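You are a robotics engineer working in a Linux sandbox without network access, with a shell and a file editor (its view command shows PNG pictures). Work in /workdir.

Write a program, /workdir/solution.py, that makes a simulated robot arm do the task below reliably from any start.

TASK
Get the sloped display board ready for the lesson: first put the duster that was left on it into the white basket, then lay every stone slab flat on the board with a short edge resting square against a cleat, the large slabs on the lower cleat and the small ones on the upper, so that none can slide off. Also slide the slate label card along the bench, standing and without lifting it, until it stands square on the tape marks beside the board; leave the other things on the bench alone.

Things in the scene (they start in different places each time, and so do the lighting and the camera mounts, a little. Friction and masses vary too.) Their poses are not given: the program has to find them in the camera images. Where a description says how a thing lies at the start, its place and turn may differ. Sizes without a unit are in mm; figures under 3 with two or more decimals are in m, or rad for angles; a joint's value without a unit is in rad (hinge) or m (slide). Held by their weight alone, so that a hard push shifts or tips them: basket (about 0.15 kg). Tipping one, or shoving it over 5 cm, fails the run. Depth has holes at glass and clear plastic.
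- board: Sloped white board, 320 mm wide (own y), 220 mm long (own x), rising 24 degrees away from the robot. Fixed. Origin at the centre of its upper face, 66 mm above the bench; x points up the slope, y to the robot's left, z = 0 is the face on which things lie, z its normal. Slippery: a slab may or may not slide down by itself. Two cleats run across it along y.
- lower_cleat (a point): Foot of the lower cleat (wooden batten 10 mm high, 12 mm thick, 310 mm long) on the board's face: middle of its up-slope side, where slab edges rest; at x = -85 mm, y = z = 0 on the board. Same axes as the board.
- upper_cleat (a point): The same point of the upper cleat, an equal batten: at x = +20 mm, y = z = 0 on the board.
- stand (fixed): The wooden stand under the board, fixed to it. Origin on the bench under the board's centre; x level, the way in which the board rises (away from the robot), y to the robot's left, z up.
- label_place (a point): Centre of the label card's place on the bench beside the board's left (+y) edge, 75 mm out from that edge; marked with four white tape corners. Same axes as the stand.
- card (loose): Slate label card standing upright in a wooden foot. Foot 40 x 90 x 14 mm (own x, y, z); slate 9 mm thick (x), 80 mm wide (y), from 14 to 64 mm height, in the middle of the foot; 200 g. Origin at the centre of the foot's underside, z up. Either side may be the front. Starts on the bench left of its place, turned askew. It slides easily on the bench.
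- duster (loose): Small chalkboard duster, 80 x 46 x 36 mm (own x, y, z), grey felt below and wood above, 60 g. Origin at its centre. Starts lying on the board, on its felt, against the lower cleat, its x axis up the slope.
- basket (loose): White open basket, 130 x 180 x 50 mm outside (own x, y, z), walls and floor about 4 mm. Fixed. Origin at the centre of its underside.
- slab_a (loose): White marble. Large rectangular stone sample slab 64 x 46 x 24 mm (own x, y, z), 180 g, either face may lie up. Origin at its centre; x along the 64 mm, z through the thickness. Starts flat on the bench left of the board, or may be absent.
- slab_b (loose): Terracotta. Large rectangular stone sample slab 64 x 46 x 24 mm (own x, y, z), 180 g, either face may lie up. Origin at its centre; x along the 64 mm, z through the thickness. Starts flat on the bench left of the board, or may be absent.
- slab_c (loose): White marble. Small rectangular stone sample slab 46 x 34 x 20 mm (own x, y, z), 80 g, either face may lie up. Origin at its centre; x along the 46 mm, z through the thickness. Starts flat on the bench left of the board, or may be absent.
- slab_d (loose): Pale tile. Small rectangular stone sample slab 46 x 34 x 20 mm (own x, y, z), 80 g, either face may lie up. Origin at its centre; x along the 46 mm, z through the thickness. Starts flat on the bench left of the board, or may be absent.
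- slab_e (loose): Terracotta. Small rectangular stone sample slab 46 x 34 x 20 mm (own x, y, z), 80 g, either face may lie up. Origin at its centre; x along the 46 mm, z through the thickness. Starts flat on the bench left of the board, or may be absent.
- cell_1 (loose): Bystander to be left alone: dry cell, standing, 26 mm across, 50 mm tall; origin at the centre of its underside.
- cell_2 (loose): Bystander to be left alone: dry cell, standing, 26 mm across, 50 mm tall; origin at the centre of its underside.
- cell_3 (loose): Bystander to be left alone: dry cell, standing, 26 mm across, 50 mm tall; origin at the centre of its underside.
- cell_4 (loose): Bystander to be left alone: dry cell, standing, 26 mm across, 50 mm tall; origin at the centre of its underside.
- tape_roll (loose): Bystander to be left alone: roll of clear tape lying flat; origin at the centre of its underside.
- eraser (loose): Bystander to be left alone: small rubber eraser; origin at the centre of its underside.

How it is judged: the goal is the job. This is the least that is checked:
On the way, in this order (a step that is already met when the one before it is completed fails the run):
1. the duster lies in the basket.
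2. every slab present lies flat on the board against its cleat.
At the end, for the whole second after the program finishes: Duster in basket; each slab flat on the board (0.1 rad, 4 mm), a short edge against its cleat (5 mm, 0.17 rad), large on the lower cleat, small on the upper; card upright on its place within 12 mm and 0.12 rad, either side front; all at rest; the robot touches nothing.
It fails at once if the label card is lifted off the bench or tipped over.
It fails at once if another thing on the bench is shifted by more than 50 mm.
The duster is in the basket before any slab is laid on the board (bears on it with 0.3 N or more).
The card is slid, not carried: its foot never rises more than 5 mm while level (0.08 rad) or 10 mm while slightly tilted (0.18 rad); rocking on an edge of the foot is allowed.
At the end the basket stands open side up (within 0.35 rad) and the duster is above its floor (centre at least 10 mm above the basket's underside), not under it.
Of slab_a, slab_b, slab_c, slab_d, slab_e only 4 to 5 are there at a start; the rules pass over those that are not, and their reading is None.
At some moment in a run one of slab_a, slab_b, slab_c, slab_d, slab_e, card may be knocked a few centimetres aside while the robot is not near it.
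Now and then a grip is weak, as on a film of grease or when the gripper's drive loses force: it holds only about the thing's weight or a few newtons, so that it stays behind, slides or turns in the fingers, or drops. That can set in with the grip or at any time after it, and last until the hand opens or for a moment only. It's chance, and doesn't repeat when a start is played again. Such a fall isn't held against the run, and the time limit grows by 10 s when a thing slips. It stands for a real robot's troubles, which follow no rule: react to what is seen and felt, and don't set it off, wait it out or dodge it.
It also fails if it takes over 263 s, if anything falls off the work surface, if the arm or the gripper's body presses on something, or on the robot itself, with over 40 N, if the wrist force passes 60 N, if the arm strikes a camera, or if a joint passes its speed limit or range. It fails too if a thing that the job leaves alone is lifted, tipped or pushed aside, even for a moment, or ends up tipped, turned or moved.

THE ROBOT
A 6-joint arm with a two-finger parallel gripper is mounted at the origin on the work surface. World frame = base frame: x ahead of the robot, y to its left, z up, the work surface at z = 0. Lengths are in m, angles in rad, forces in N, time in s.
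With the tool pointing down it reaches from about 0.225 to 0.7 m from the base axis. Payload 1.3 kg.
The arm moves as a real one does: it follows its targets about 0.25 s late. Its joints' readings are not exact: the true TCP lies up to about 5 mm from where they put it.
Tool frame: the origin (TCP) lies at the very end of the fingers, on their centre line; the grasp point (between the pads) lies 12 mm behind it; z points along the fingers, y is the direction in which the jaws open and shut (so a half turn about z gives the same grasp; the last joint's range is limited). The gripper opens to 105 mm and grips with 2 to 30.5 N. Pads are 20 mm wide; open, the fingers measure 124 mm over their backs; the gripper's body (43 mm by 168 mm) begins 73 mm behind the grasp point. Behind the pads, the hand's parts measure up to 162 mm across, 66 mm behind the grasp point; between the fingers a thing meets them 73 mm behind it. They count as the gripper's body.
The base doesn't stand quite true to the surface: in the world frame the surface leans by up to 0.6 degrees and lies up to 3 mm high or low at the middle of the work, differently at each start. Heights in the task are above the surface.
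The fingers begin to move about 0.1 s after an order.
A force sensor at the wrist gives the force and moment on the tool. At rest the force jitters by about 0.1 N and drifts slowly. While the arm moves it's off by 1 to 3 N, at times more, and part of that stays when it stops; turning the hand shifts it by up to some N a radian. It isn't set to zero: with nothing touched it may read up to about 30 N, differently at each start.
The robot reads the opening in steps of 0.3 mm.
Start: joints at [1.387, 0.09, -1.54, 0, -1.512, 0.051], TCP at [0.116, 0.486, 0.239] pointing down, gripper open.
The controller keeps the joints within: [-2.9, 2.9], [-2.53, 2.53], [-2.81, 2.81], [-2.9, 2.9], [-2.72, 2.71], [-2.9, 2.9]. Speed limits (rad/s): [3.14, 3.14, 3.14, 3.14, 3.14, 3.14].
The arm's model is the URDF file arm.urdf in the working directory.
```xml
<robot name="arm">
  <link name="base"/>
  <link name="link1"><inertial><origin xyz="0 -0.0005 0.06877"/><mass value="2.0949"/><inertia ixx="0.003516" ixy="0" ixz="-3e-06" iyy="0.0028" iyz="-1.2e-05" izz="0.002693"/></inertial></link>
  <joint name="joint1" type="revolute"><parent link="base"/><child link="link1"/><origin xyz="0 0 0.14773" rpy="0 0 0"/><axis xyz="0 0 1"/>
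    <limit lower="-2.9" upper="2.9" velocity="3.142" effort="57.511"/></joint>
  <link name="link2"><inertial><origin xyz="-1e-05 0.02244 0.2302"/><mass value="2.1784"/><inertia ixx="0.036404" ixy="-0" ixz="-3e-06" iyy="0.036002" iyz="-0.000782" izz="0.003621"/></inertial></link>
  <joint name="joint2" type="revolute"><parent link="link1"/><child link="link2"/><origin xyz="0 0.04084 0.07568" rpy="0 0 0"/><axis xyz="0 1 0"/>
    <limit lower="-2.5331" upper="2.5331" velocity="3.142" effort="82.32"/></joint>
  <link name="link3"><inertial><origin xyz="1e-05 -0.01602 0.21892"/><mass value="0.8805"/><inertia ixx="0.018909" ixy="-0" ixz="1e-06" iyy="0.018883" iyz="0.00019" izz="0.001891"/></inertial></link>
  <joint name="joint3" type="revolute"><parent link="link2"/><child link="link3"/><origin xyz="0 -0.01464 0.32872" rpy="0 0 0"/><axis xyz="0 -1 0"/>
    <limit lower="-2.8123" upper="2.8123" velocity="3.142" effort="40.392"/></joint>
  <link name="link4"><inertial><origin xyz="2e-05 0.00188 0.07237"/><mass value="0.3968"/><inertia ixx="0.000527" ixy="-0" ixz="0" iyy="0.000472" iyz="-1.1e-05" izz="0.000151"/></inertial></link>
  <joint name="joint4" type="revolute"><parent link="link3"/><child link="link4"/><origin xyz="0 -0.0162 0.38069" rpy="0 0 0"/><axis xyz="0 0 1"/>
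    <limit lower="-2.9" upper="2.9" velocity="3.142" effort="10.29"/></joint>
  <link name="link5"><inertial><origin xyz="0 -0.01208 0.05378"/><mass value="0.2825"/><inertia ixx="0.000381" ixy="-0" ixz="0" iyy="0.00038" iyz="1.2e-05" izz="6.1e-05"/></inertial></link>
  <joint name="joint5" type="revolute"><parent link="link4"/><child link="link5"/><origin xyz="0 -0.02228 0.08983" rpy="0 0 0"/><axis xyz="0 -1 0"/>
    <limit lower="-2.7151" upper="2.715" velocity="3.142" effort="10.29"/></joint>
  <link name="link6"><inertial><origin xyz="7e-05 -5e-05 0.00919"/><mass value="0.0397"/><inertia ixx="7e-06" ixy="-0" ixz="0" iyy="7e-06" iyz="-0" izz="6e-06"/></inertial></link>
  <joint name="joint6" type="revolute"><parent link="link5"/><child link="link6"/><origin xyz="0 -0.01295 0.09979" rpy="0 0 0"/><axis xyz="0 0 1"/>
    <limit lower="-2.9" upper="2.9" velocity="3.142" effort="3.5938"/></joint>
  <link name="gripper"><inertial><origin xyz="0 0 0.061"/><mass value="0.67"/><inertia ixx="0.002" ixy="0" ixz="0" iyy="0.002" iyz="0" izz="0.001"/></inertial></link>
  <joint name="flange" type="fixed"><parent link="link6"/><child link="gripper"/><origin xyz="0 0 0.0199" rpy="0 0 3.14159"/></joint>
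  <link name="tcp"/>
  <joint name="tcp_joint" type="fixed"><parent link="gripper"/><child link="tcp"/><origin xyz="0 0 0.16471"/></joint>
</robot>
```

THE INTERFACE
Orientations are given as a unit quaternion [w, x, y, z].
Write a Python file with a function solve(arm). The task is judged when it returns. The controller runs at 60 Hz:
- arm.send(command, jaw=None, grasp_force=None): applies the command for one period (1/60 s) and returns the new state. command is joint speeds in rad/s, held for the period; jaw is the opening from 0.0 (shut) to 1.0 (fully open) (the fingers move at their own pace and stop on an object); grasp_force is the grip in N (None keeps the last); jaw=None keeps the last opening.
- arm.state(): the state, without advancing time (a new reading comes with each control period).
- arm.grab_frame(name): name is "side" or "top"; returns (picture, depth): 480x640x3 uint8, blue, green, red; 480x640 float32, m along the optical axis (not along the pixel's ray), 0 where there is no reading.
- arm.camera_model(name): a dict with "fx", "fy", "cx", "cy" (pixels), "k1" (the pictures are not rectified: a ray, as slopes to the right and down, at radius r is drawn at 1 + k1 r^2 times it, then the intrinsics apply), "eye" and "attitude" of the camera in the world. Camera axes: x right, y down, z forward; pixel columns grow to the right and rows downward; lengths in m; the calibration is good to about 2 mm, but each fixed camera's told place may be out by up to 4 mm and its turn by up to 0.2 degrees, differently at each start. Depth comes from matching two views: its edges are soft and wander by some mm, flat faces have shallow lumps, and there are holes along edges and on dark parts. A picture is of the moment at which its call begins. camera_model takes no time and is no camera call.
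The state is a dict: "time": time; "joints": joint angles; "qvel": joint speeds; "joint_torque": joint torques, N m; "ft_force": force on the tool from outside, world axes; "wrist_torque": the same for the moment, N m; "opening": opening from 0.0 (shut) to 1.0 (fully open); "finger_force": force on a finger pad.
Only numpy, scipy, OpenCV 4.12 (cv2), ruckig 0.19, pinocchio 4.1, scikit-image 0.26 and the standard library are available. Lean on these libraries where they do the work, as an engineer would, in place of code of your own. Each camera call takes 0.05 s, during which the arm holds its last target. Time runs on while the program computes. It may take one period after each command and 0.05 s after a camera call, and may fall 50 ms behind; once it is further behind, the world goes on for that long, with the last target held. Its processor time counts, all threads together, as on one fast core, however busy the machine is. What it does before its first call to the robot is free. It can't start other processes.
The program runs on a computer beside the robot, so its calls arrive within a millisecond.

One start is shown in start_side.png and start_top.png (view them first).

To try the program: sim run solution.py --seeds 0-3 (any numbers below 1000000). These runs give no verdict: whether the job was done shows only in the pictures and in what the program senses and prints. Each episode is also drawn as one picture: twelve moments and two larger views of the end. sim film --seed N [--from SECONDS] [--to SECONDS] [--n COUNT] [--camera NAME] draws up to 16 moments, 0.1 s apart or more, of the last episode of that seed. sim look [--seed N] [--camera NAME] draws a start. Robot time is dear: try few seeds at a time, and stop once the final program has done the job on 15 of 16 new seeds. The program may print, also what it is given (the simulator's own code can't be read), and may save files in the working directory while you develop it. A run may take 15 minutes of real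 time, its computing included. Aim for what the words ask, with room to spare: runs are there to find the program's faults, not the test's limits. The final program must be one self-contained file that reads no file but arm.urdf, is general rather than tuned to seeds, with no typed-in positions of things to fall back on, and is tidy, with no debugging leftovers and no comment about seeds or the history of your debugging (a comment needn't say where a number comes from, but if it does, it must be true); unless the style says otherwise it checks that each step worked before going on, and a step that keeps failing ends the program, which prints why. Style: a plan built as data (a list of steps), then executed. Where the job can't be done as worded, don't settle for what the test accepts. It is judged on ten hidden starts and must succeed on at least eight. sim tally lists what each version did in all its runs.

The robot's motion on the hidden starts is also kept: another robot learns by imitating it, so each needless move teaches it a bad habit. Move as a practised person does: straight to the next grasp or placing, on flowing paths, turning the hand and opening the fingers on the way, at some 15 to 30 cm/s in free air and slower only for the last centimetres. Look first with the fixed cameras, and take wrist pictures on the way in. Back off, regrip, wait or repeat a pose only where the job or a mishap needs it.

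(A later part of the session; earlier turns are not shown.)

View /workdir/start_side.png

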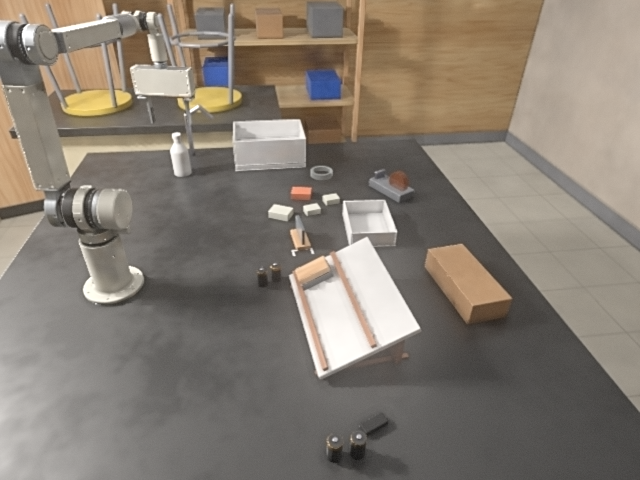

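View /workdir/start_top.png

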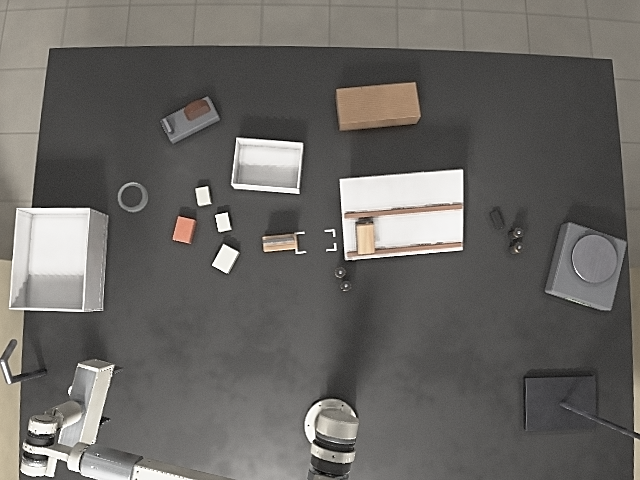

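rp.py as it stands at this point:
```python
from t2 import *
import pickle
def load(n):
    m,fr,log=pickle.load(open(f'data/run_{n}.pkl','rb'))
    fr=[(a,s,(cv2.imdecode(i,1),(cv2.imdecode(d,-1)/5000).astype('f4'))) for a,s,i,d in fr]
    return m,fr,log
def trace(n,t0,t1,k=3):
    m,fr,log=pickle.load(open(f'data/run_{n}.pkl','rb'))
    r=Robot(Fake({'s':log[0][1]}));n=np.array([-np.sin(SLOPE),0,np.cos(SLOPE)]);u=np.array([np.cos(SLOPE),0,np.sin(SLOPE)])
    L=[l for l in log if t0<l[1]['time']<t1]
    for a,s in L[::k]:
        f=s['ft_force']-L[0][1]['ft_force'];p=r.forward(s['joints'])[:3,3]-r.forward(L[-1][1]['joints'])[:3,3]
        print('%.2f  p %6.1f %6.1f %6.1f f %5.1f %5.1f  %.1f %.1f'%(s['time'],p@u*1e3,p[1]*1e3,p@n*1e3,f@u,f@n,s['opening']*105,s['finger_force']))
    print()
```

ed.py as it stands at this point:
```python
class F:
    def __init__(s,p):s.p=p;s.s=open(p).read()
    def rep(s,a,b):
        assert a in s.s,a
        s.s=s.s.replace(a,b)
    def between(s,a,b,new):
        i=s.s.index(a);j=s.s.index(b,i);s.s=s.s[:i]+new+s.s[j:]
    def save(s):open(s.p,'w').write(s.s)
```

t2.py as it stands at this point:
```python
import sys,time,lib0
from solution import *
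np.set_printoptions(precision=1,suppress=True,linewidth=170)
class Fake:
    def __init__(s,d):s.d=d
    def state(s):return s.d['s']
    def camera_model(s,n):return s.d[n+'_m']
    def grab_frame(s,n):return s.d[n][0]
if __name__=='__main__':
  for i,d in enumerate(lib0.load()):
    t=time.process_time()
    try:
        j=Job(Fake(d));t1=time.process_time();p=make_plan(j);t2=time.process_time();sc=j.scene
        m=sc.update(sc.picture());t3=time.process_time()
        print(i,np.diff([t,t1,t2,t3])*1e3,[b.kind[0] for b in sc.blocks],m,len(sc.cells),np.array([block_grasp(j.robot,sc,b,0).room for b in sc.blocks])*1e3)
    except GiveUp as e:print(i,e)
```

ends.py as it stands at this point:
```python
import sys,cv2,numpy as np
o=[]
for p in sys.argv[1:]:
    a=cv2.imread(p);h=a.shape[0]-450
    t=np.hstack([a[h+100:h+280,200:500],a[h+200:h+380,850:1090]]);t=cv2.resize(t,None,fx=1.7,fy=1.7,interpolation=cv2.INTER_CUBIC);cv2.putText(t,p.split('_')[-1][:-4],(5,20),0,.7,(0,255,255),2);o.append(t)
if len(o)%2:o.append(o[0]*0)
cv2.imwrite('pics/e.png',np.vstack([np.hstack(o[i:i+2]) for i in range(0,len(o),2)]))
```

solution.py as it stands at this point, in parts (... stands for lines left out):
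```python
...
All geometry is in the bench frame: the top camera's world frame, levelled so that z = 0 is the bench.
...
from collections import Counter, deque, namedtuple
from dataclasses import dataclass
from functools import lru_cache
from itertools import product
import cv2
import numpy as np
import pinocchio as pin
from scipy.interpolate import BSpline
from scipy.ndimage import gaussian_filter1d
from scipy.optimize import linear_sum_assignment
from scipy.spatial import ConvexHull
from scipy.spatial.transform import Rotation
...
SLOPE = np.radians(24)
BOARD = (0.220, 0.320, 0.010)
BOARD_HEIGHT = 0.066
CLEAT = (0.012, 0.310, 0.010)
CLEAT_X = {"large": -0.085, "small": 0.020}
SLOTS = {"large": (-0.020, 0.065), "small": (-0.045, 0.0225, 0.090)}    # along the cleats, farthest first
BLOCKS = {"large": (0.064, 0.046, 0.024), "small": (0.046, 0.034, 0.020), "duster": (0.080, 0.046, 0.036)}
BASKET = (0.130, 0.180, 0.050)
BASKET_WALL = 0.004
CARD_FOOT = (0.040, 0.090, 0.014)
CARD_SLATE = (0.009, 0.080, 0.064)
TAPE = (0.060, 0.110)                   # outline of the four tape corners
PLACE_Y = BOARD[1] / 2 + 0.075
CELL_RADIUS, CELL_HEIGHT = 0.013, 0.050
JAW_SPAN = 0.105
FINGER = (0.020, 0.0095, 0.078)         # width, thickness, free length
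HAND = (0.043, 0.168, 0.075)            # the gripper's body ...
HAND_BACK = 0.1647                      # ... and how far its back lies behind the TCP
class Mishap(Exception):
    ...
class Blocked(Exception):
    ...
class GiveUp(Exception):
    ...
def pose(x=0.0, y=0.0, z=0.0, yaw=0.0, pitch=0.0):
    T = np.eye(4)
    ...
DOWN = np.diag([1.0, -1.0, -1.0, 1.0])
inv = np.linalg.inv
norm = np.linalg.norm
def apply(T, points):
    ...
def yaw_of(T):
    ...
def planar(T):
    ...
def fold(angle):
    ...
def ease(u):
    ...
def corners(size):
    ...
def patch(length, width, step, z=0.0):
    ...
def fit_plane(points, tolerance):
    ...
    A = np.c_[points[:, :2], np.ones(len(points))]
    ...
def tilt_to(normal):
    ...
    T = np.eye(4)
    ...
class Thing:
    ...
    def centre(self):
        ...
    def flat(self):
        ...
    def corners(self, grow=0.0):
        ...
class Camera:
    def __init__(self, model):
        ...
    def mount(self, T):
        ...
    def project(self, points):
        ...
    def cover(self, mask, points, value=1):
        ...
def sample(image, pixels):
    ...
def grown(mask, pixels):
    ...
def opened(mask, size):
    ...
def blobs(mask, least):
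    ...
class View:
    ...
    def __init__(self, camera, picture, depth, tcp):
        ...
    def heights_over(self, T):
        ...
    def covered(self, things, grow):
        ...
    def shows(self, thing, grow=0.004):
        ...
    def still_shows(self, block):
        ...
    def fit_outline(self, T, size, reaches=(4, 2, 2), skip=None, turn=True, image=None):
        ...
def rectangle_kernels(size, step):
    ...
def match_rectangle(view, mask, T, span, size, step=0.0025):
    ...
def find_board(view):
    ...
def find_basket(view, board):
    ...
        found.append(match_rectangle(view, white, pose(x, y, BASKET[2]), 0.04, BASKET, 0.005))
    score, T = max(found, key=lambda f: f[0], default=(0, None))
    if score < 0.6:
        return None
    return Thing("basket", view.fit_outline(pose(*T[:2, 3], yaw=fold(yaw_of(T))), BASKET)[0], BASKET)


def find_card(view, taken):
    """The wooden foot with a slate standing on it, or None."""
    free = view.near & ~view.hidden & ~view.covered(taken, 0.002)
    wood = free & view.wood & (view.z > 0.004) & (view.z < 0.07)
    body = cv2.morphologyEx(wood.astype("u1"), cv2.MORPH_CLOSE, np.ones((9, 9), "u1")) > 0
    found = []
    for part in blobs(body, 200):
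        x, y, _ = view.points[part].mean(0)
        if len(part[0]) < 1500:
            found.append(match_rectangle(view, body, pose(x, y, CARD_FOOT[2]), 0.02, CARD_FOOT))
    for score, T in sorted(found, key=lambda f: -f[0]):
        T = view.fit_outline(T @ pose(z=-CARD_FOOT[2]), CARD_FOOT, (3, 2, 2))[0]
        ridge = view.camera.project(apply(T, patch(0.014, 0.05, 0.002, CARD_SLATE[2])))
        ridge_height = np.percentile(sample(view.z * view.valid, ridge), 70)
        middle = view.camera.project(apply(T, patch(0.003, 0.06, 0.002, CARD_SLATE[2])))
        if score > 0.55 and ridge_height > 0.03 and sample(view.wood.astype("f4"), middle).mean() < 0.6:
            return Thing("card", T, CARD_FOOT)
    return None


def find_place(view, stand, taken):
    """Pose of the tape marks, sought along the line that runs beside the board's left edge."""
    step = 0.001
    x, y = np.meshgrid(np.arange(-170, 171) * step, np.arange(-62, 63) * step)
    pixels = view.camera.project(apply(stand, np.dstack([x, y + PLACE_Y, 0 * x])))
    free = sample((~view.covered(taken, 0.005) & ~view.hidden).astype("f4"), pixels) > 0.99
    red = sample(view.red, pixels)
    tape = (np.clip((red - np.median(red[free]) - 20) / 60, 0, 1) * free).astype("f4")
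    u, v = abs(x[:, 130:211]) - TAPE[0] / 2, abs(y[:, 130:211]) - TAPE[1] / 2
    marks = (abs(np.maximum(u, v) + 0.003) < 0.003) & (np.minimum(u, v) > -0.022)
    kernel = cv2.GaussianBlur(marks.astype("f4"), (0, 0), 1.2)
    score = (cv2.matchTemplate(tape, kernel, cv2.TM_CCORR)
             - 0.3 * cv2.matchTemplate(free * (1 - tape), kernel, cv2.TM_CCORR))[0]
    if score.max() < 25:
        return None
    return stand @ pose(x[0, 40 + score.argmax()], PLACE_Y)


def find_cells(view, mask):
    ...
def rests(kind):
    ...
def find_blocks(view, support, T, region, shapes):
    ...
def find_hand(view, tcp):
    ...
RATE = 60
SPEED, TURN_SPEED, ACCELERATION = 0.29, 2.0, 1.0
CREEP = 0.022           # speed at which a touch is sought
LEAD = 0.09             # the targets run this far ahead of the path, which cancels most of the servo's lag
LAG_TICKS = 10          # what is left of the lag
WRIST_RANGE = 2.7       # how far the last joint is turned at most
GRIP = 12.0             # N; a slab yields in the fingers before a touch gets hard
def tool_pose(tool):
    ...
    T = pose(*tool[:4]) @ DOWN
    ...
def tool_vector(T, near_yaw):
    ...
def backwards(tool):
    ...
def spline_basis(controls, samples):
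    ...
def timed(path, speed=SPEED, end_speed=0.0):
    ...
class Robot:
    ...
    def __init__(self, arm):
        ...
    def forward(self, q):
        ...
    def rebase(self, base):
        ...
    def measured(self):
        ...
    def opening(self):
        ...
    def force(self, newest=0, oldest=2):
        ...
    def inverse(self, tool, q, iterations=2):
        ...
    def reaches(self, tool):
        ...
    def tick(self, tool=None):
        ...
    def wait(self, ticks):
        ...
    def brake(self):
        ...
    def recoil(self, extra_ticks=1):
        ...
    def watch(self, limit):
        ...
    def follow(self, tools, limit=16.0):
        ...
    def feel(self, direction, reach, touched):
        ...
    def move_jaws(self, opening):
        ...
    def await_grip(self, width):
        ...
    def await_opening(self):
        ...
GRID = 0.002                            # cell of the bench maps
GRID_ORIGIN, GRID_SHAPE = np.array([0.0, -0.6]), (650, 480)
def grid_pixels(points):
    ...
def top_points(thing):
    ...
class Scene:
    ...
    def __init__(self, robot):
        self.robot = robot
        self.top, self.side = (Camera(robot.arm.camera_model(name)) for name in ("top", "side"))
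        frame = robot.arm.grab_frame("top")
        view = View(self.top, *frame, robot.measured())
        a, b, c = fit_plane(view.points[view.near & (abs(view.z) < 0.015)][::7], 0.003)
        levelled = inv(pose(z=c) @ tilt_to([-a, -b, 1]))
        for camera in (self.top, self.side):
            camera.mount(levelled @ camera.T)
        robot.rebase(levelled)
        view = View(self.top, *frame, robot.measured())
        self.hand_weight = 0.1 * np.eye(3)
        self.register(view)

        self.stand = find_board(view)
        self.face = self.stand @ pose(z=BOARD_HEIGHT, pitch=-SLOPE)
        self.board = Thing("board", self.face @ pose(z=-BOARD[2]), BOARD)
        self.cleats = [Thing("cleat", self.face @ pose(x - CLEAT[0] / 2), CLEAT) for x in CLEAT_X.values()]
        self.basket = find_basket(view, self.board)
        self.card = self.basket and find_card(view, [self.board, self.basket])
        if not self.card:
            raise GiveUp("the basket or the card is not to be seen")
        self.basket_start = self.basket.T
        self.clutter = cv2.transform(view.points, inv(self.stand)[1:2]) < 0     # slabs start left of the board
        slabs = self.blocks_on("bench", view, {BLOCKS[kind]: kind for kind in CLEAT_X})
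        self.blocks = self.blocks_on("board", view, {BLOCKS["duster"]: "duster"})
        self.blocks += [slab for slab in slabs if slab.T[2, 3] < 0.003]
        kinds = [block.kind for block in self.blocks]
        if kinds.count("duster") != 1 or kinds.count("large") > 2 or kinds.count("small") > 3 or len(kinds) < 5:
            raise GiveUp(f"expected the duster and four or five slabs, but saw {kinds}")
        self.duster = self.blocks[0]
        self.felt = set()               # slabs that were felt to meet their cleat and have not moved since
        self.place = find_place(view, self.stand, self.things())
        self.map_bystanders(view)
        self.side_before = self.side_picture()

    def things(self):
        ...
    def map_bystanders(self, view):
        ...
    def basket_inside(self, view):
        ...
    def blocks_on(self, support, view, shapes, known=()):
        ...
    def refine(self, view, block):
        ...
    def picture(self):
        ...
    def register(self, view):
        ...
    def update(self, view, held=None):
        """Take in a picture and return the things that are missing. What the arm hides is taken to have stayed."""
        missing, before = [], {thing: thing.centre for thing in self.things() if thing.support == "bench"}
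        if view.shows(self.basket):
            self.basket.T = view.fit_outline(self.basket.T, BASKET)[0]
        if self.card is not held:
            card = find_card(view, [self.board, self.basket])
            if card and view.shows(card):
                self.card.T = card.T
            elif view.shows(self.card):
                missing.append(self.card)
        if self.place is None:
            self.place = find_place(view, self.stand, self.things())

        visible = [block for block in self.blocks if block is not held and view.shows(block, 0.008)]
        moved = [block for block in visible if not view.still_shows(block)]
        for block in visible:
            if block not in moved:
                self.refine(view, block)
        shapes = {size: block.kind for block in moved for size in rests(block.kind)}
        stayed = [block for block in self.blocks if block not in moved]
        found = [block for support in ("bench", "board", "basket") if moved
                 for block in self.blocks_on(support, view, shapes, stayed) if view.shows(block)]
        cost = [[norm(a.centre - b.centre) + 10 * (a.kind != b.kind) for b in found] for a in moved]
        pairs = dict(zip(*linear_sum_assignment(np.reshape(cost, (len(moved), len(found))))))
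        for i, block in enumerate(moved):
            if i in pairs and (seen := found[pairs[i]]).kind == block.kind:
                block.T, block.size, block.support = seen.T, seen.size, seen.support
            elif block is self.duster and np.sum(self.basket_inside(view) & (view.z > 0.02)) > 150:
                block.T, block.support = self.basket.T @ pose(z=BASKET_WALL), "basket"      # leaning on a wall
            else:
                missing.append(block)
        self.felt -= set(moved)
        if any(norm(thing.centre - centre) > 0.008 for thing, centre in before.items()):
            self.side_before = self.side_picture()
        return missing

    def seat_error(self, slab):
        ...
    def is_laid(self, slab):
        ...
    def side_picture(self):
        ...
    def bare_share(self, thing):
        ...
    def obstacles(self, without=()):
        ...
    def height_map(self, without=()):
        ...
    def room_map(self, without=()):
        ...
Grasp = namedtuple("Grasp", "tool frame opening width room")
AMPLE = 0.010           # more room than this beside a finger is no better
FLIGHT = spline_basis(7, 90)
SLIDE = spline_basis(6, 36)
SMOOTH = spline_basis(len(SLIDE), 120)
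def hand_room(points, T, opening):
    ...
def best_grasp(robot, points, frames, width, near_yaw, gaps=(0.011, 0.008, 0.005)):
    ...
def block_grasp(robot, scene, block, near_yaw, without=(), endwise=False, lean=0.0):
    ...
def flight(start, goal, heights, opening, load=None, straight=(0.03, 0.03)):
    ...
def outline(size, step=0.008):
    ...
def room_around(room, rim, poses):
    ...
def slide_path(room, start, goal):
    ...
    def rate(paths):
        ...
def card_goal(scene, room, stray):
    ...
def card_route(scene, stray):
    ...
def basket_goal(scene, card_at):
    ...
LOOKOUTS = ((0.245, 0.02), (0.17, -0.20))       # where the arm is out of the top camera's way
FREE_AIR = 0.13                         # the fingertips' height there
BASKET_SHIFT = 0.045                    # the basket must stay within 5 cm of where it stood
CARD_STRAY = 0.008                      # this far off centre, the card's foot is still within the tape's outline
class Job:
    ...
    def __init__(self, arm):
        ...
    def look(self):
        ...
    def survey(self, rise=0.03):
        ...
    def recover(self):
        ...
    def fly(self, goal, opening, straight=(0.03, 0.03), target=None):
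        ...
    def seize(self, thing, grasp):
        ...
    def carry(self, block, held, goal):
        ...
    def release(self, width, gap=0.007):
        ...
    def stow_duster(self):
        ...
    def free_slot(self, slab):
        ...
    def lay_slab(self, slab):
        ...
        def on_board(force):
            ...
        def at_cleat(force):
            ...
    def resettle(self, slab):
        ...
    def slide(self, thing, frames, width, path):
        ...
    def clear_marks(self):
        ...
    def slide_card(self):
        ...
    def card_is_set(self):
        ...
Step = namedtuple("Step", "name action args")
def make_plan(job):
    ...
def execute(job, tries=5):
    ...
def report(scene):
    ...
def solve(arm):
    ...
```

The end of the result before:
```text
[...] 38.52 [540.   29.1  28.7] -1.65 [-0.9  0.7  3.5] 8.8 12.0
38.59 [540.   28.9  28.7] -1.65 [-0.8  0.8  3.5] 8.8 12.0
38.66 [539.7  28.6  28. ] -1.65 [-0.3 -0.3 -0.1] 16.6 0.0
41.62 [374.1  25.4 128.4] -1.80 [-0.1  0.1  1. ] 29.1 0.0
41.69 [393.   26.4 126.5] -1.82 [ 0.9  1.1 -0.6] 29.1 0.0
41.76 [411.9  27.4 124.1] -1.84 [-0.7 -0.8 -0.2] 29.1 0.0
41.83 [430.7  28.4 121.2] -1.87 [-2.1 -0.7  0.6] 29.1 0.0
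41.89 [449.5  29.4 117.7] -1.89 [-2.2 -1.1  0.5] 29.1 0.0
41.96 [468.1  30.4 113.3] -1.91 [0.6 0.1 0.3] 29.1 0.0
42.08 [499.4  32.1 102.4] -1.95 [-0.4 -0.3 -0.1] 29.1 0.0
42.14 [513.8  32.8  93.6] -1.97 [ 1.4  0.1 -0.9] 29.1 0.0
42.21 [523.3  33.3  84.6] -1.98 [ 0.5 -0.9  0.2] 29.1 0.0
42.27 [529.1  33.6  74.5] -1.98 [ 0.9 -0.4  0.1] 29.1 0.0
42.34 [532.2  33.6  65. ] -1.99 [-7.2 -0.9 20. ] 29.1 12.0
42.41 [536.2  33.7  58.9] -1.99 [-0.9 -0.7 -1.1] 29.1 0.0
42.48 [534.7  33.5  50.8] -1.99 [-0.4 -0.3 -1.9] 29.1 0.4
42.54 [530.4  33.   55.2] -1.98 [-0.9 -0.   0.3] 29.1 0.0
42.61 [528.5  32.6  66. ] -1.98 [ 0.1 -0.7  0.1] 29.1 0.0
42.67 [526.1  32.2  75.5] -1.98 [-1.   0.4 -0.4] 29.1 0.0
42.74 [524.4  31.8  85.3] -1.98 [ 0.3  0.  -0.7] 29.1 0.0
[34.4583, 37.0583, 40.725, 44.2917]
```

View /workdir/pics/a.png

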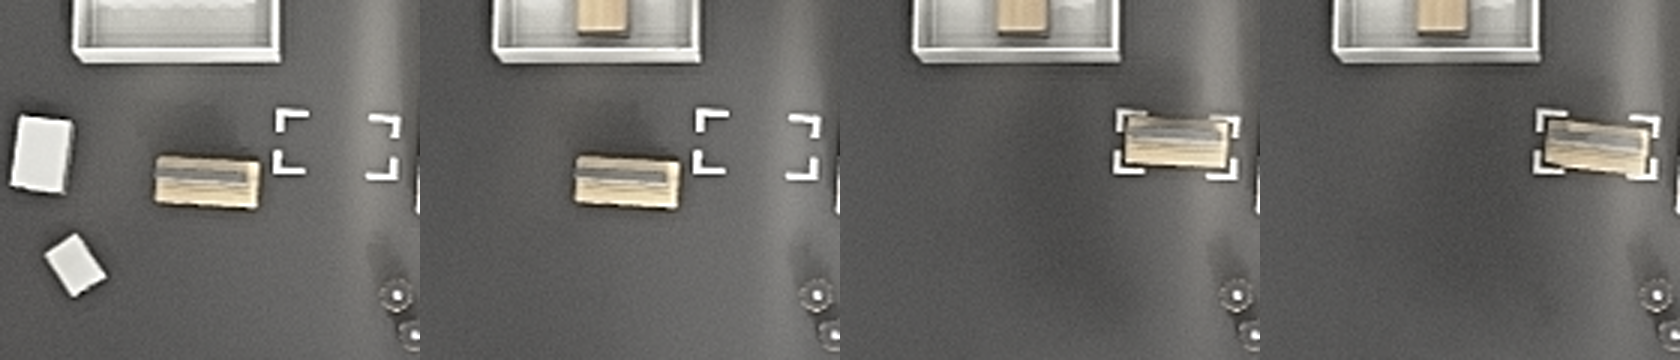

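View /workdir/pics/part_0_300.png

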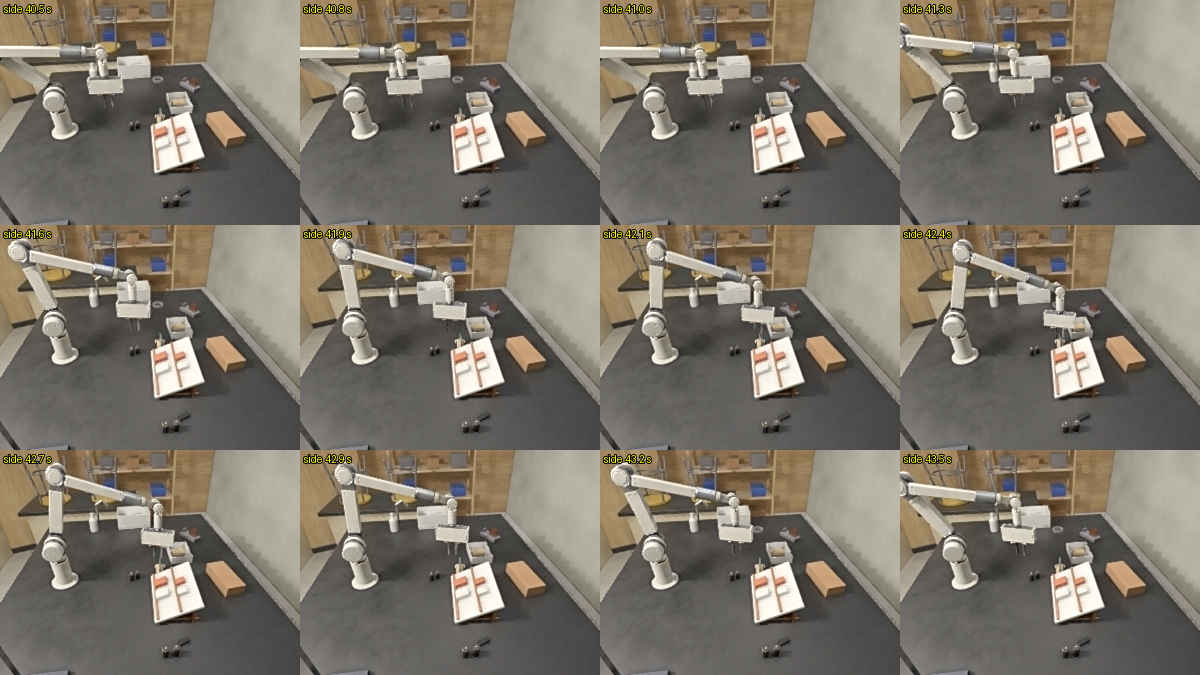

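```bash
cd /workdir; cat > t9.py <<'E'
from rp import *
m,fr,log=load(3812476)
class A:
    def state(s):return s.f[1]
    def camera_model(s,n):return m[n]
    def grab_frame(s,n):return s.f[2] if n=='top' else fr[1][2]
a=A();a.f=fr[0];j=Job(a);sc=j.scene;o=[]
for a.f in [f for f in fr if f[0]=='top'][-2:]:
    j.robot.state=a.f[1];v=sc.picture();c=find_card(v,[sc.board,sc.basket]);print(planar(inv(sc.place)@c.T)*1e3)
    R=np.s_[190:250,295:365]
    o.append(np.hstack([cv2.resize(x,None,fx=6,fy=6,interpolation=0) for x in (a.f[2][0][R],np.dstack([v.wood,v.z>.004,v.light])[R].astype('u1')*255,cv2.applyColorMap(np.clip(v.z[R]*4000,0,255).astype('u1'),20))]))
cv2.imwrite('pics/a.png',np.vstack(o))
E
python3 t9.py
```

View /workdir/pics/a.png

```text
[  -5.9    2.6 2802.9]
[  -3.7   -0.3 3089.7]
```

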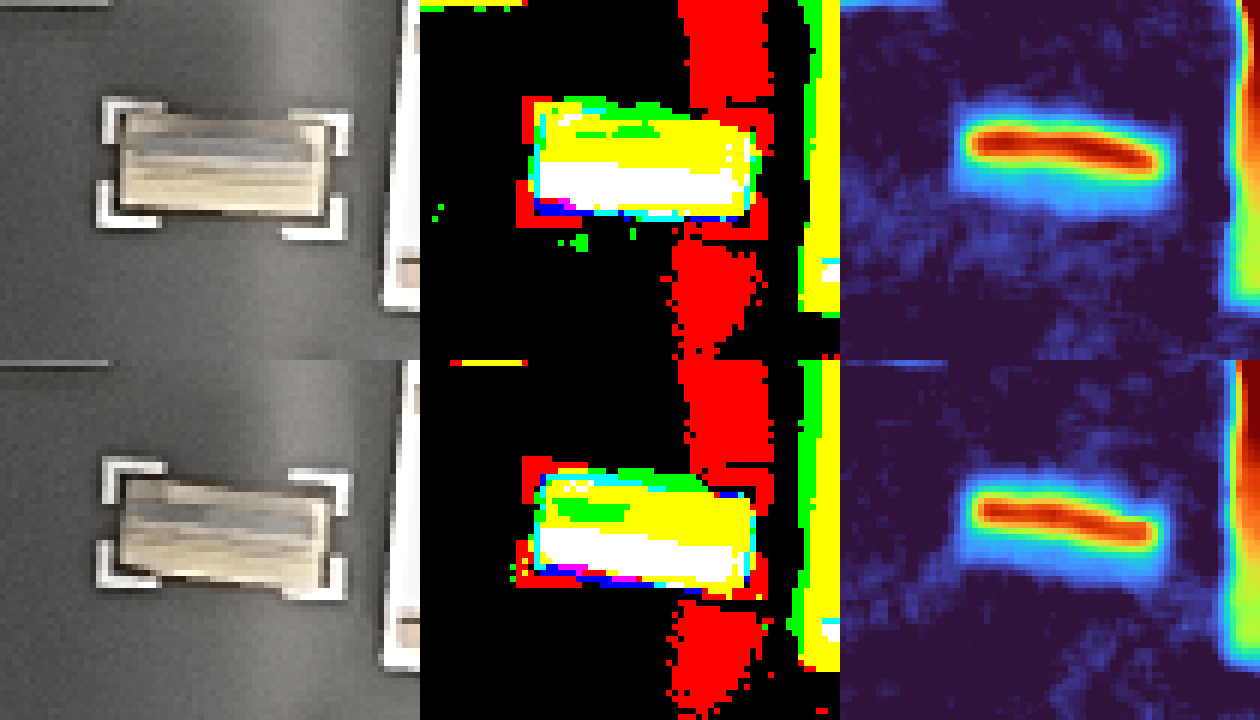

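```bash
cd /workdir; cp solution.py old.py; python3 - <<'E'
from ed import F
f=F('solution.py')
f.between("def find_card","def find_place",'''def find_card(view, taken):
    """The slate's thin ridge with wood around it, or None; the foot's outline then gives the exact pose."""
    free = ~view.hidden & ~view.covered(taken, 0.002)
    wood = free & view.near & view.wood & (view.z > 0.004) & (view.z < 0.07)
    ridge = free & (~view.valid | ((view.z > 0.033) & (view.z < 0.08)))
    found = []
    for part in blobs(grown(wood, 3), 250):
        if len(part[0]) < 3000:
            x, y, _ = np.median(view.points[part], 0)
            found.append(match_rectangle(view, ridge, pose(x, y, CARD_SLATE[2] - 0.005), 0.03, (0.012, CARD_SLATE[1])))
    for score, T in sorted(found, key=lambda f: -f[0]):
        T = pose(*T[:2, 3], yaw=yaw_of(T))
        T = view.fit_outline(T, CARD_FOOT, (3, 2, 2, 1.5), image=0.4 * (view.red + view.redness))[0]
        foot, slate = (sample(wood.astype("f4"), view.camera.project(apply(T, patch(*size, 0.002, z)))).mean()
                       for size, z in ((CARD_FOOT[:2], CARD_FOOT[2]), ((0.003, 0.06), CARD_SLATE[2])))
        if score > 0.55 and foot > 0.15 and slate < 0.6:
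            return Thing("card", T, CARD_FOOT)
    return None


''')
f.save()
E
export OMP_NUM_THREADS=1 OPENBLAS_NUM_THREADS=1; python3 t9.py; python3 - <<'E'
from t2 import *
import old,solution
mr=solution.match_rectangle;S=[]
def g(v,m,T,sp,size,*a):
    r=mr(v,m,T,sp,size,*a)
    if size[0]==.012:S[-1].append((round(float(r[0]),2),r[1]))
    return r
solution.match_rectangle=g
D=[];I=[];B=[];W=[]
for d in lib0.load():
    S.append([]);j=Job(Fake(d));sc=j.scene
    for k in range(3):
        S.append([]);v=View(sc.top,*d['top'][k],j.robot.measured());a=find_card(v,[sc.board,sc.basket]);b=old.find_card(v,[sc.board,sc.basket])
        e=planar(inv(b.T)@a.T);e[2]=fold(e[2]);D.append(e*1e3);s=sorted(S[-1],key=lambda s:-s[0]);B.append([s[0][0],s[1][0] if len(s)>1 else 0])
        e=planar(inv(a.T)@s[0][1]);e[2]=fold(e[2]);I.append(e*1e3)
        W.append(sample(v.wood.astype('f4'),sc.top.project(apply(a.T,patch(.04,.09,.002,.014)))).mean())
print('vs old',np.percentile(np.abs(D),[50,90,100],axis=0),'seed err',np.percentile(np.abs(I),[50,90,100],axis=0),'scores',np.percentile(B,[0,10,50,100],axis=0)*100,'wood',np.percentile(W,[0,10,50])*100,sep='\n')
E
```

```text
[    1.      0.1 -3138. ]
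[  -3.7   -0.3 3090. ]
vs old
[[0.  0.  0.9]
 [0.1 0.1 2.4]
 [0.2 0.4 4.3]]
seed err
[[  0.9   1.2  36.5]
 [  2.2   3.3  86.4]
 [  3.9   6.  162.1]]
scores
[[71. 57.]
 [76. 59.]
 [80. 60.]
 [89. 67.]]
wood
[42.3 52.1 67.5]
```

```bash
cd /workdir; python3 - <<'E'
from ed import F
f=F('solution.py')
f.rep("def find_card(view, taken):","def find_card(view, taken, clutter):")
f.rep("    wood = free & view.near & view.wood &","    wood = free & ~clutter & view.near & view.wood &")
f.rep("if score > 0.55 and foot > 0.15","if score > 0.6 and foot > 0.2")
f.rep("find_card(view, [self.board, self.basket])","find_card(view, [self.board, self.basket], self.clutter)")
l="        self.clutter = cv2.transform(view.points, inv(self.stand)[1:2]) < 0     # slabs start left of the board\n"
f.rep(l,"")
f.rep("        self.basket = find_basket(view, self.board)\n","        self.clutter = cv2.transform(view.points, inv(self.stand)[1:2]) < 0     # card and slabs start on the left\n        self.basket = find_basket(view, self.board)\n")
f.save()
E
export OMP_NUM_THREADS=1; python3 t2.py | grep -vc "\[\]"; awk 'length>120' solution.py; sim run solution.py --seeds 400-407 | grep -v -E " s  (lay|put|make|look)|drawn|printed"; python3 ends.py $(ls -t pics/film_* | head -8 | sort)
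```

View /workdir/pics/e.png

```text
0
seed 400: ran (48.59 s, 0.21 s of it while the program computed)
  peaks (forces smoothed over 0.04 s; joint_speed as a share of its limit): {'wrist_N': 15.11, 'joint_speed': 0.42}
      18.9 s  mishap: it slipped out of the fingers
    stopped: duster and slabs are in place, but the card is not: a thing that must be left alone stands on the tape marks
seed 401: ran (42.45 s, 0.18 s of it while the program computed)
  peaks (forces smoothed over 0.04 s; joint_speed as a share of its limit): {'wrist_N': 18.61, 'joint_speed': 0.54}
      34.6 s  slide the card onto the marks
    done: 4 slabs within 1.2 mm and 0.03 rad of their cleats, card 0.1 mm and 0.02 rad from its place, basket 0 mm from where it stood
seed 402: ran (47.4 s, 0.18 s of it while the program computed)
  peaks (forces smoothed over 0.04 s; joint_speed as a share of its limit): {'wrist_N': 12.67, 'joint_speed': 0.39}
      23.4 s  mishap: it slipped out of the fingers
      39.4 s  slide the card onto the marks
    done: 4 slabs within 0.3 mm and 0.03 rad of their cleats, card 1.5 mm and 0.03 rad from its place, basket 0 mm from where it stood
seed 403: ran (63.64 s, 0.21 s of it while the program computed)
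  peaks (forces smoothed over 0.04 s; joint_speed as a share of its limit): {'wrist_N': 10.01, 'joint_speed': 0.44}
       8.3 s  mishap: it has been moved since the last look
      21.6 s  mishap: it slipped out of the fingers
    easing the basket 30 mm aside, off the tape marks
      56.1 s  slide the card onto the marks
    done: 5 slabs within 0.8 mm and 0.01 rad of their cleats, card 1.8 mm and 0.01 rad from its place, basket 28 mm from where it stood
seed 404: ran (43.89 s, 0.19 s of it while the program computed)
  peaks (forces smoothed over 0.04 s; joint_speed as a share of its limit): {'wrist_N': 8.59, 'joint_speed': 0.54}
      36.1 s  slide the card onto the marks
    done: 4 slabs within 0.8 mm and 0.03 rad of their cleats, card 1.1 mm and 0.03 rad from its place, basket 0 mm from where it stood
seed 405: ran (53.42 s, 0.23 s of it while the program computed)
  peaks (forces smoothed over 0.04 s; joint_speed as a share of its limit): {'wrist_N': 11.11, 'joint_speed': 0.54}
      37.1 s  mishap: it slipped out of the fingers
      46.0 s  slide the card onto the marks
    done: 5 slabs within 1.4 mm and 0.02 rad of their cleats, card 0.8 mm and 0.01 rad from its place, basket 0 mm from where it stood
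seed 406: ran (52.58 s, 0.21 s of it while the program computed)
  peaks (forces smoothed over 0.04 s; joint_speed as a share of its limit): {'wrist_N': 14.98, 'joint_speed': 0.43}
      43.6 s  slide the card onto the marks
    done: 5 slabs within 2.1 mm and 0.03 rad of their cleats, card 2.6 mm and 0.02 rad from its place, basket 0 mm from where it stood
seed 407: ran (56.58 s, 0.18 s of it while the program computed)
  peaks (forces smoothed over 0.04 s; joint_speed as a share of its limit): {'wrist_N': 11.95, 'joint_speed': 0.34}
      10.2 s  mishap: it slipped out of the fingers
      48.1 s  slide the card onto the marks
    done: 5 slabs within 1.0 mm and 0.03 rad of their cleats, card 1.6 mm and 0.00 rad from its place, basket 0 mm from where it stood
8 run
```

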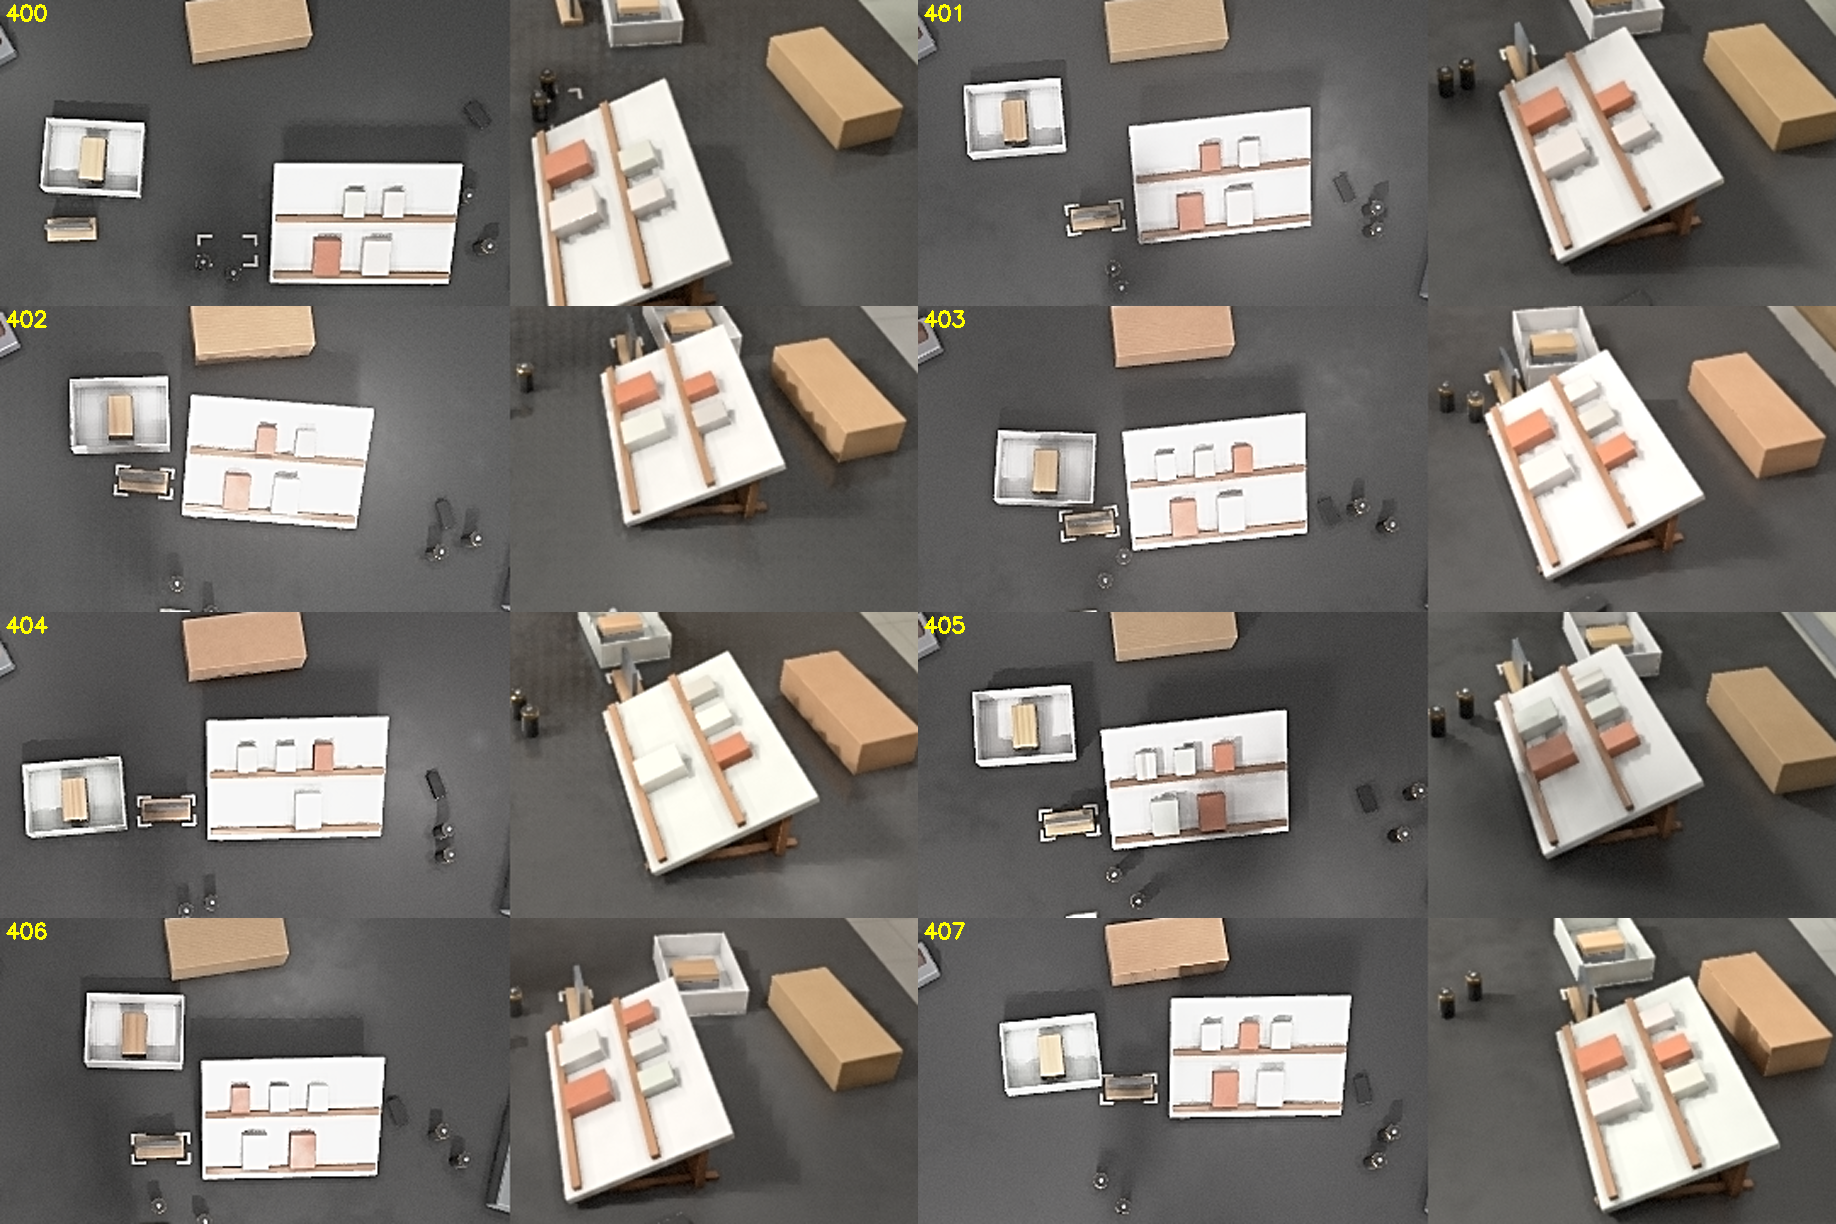

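```bash
cd /workdir; sim run solution.py --seeds 408-415 | grep -v -E " s  (lay|put|make|look)|drawn|printed"; python3 ends.py $(ls -t pics/film_* | head -8 | sort); sim tally | tail -4
```

View /workdir/pics/e.png

```text
seed 408: ran (47.41 s, 0.23 s of it while the program computed)
  peaks (forces smoothed over 0.04 s; joint_speed as a share of its limit): {'wrist_N': 9.69, 'joint_speed': 0.33}
      34.5 s  mishap: it has been moved since the last look
    stopped: duster and slabs are in place, but the card is not: the card's way is blocked, and no shift of the basket safely under 5 cm frees it
seed 409: ran (45.97 s, 0.23 s of it while the program computed)
  peaks (forces smoothed over 0.04 s; joint_speed as a share of its limit): {'wrist_N': 18.22, 'joint_speed': 0.62}
       4.9 s  mishap: it slipped out of the fingers
      39.1 s  slide the card onto the marks
    done: 4 slabs within 1.1 mm and 0.02 rad of their cleats, card 4.4 mm and 0.00 rad from its place, basket 0 mm from where it stood
seed 410: ran (40.62 s, 0.2 s of it while the program computed)
  peaks (forces smoothed over 0.04 s; joint_speed as a share of its limit): {'wrist_N': 16.44, 'joint_speed': 0.63}
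      33.4 s  slide the card onto the marks
    done: 4 slabs within 0.8 mm and 0.02 rad of their cleats, card 2.1 mm and 0.01 rad from its place, basket 0 mm from where it stood
seed 411: ran (50.71 s, 0.23 s of it while the program computed)
  peaks (forces smoothed over 0.04 s; joint_speed as a share of its limit): {'wrist_N': 14.31, 'joint_speed': 0.61}
      43.2 s  slide the card onto the marks
    done: 5 slabs within 1.1 mm and 0.02 rad of their cleats, card 1.1 mm and 0.00 rad from its place, basket 0 mm from where it stood
seed 412: ran (39.22 s, 0.2 s of it while the program computed)
  peaks (forces smoothed over 0.04 s; joint_speed as a share of its limit): {'wrist_N': 18.04, 'joint_speed': 0.59}
      32.3 s  slide the card onto the marks
    done: 4 slabs within 0.9 mm and 0.02 rad of their cleats, card 2.0 mm and 0.02 rad from its place, basket 0 mm from where it stood
seed 413: ran (45.06 s, 0.26 s of it while the program computed)
  peaks (forces smoothed over 0.04 s; joint_speed as a share of its limit): {'wrist_N': 17.24, 'joint_speed': 0.45}
      18.4 s  mishap: the hand met something in its way
    easing the basket 12 mm aside, off the tape marks
      37.7 s  slide the card onto the marks
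    done: 4 slabs within 1.0 mm and 0.02 rad of their cleats, card 0.8 mm and 0.01 rad from its place, basket 10 mm from where it stood
seed 414: ran (54.55 s, 0.2 s of it while the program computed)
  peaks (forces smoothed over 0.04 s; joint_speed as a share of its limit): {'wrist_N': 8.63, 'joint_speed': 0.33}
      44.6 s  slide the card onto the marks
    done: 5 slabs within 0.7 mm and 0.03 rad of their cleats, card 5.6 mm and 0.01 rad from its place, basket 0 mm from where it stood
seed 415: ran (45.11 s, 0.21 s of it while the program computed)
  peaks (forces smoothed over 0.04 s; joint_speed as a share of its limit): {'wrist_N': 10.06, 'joint_speed': 0.58}
      36.5 s  slide the card onto the marks
    done: 4 slabs within 1.3 mm and 0.03 rad of their cleats, card 1.6 mm and 0.02 rad from its place, basket 0 mm from where it stood
8 run
version 10, dev.py: 1 runs, on seeds 201; peak wrist force 15 N, highest fall 0 mm, largest shift of a thing to be left alone 0 mm
version 11, solution.py: 8 runs, on seeds 300-307; peak wrist force 20 N, highest fall 0 mm, largest shift of a thing to be left alone 0 mm
version 12, dev.py: 1 runs, on seeds 300; peak wrist force 17 N, highest fall 0 mm, largest shift of a thing to be left alone 0 mm
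version 13, solution.py as it stands: 16 runs, on seeds 400-415; peak wrist force 19 N, highest fall 0 mm, largest shift of a thing to be left alone 0 mm
```

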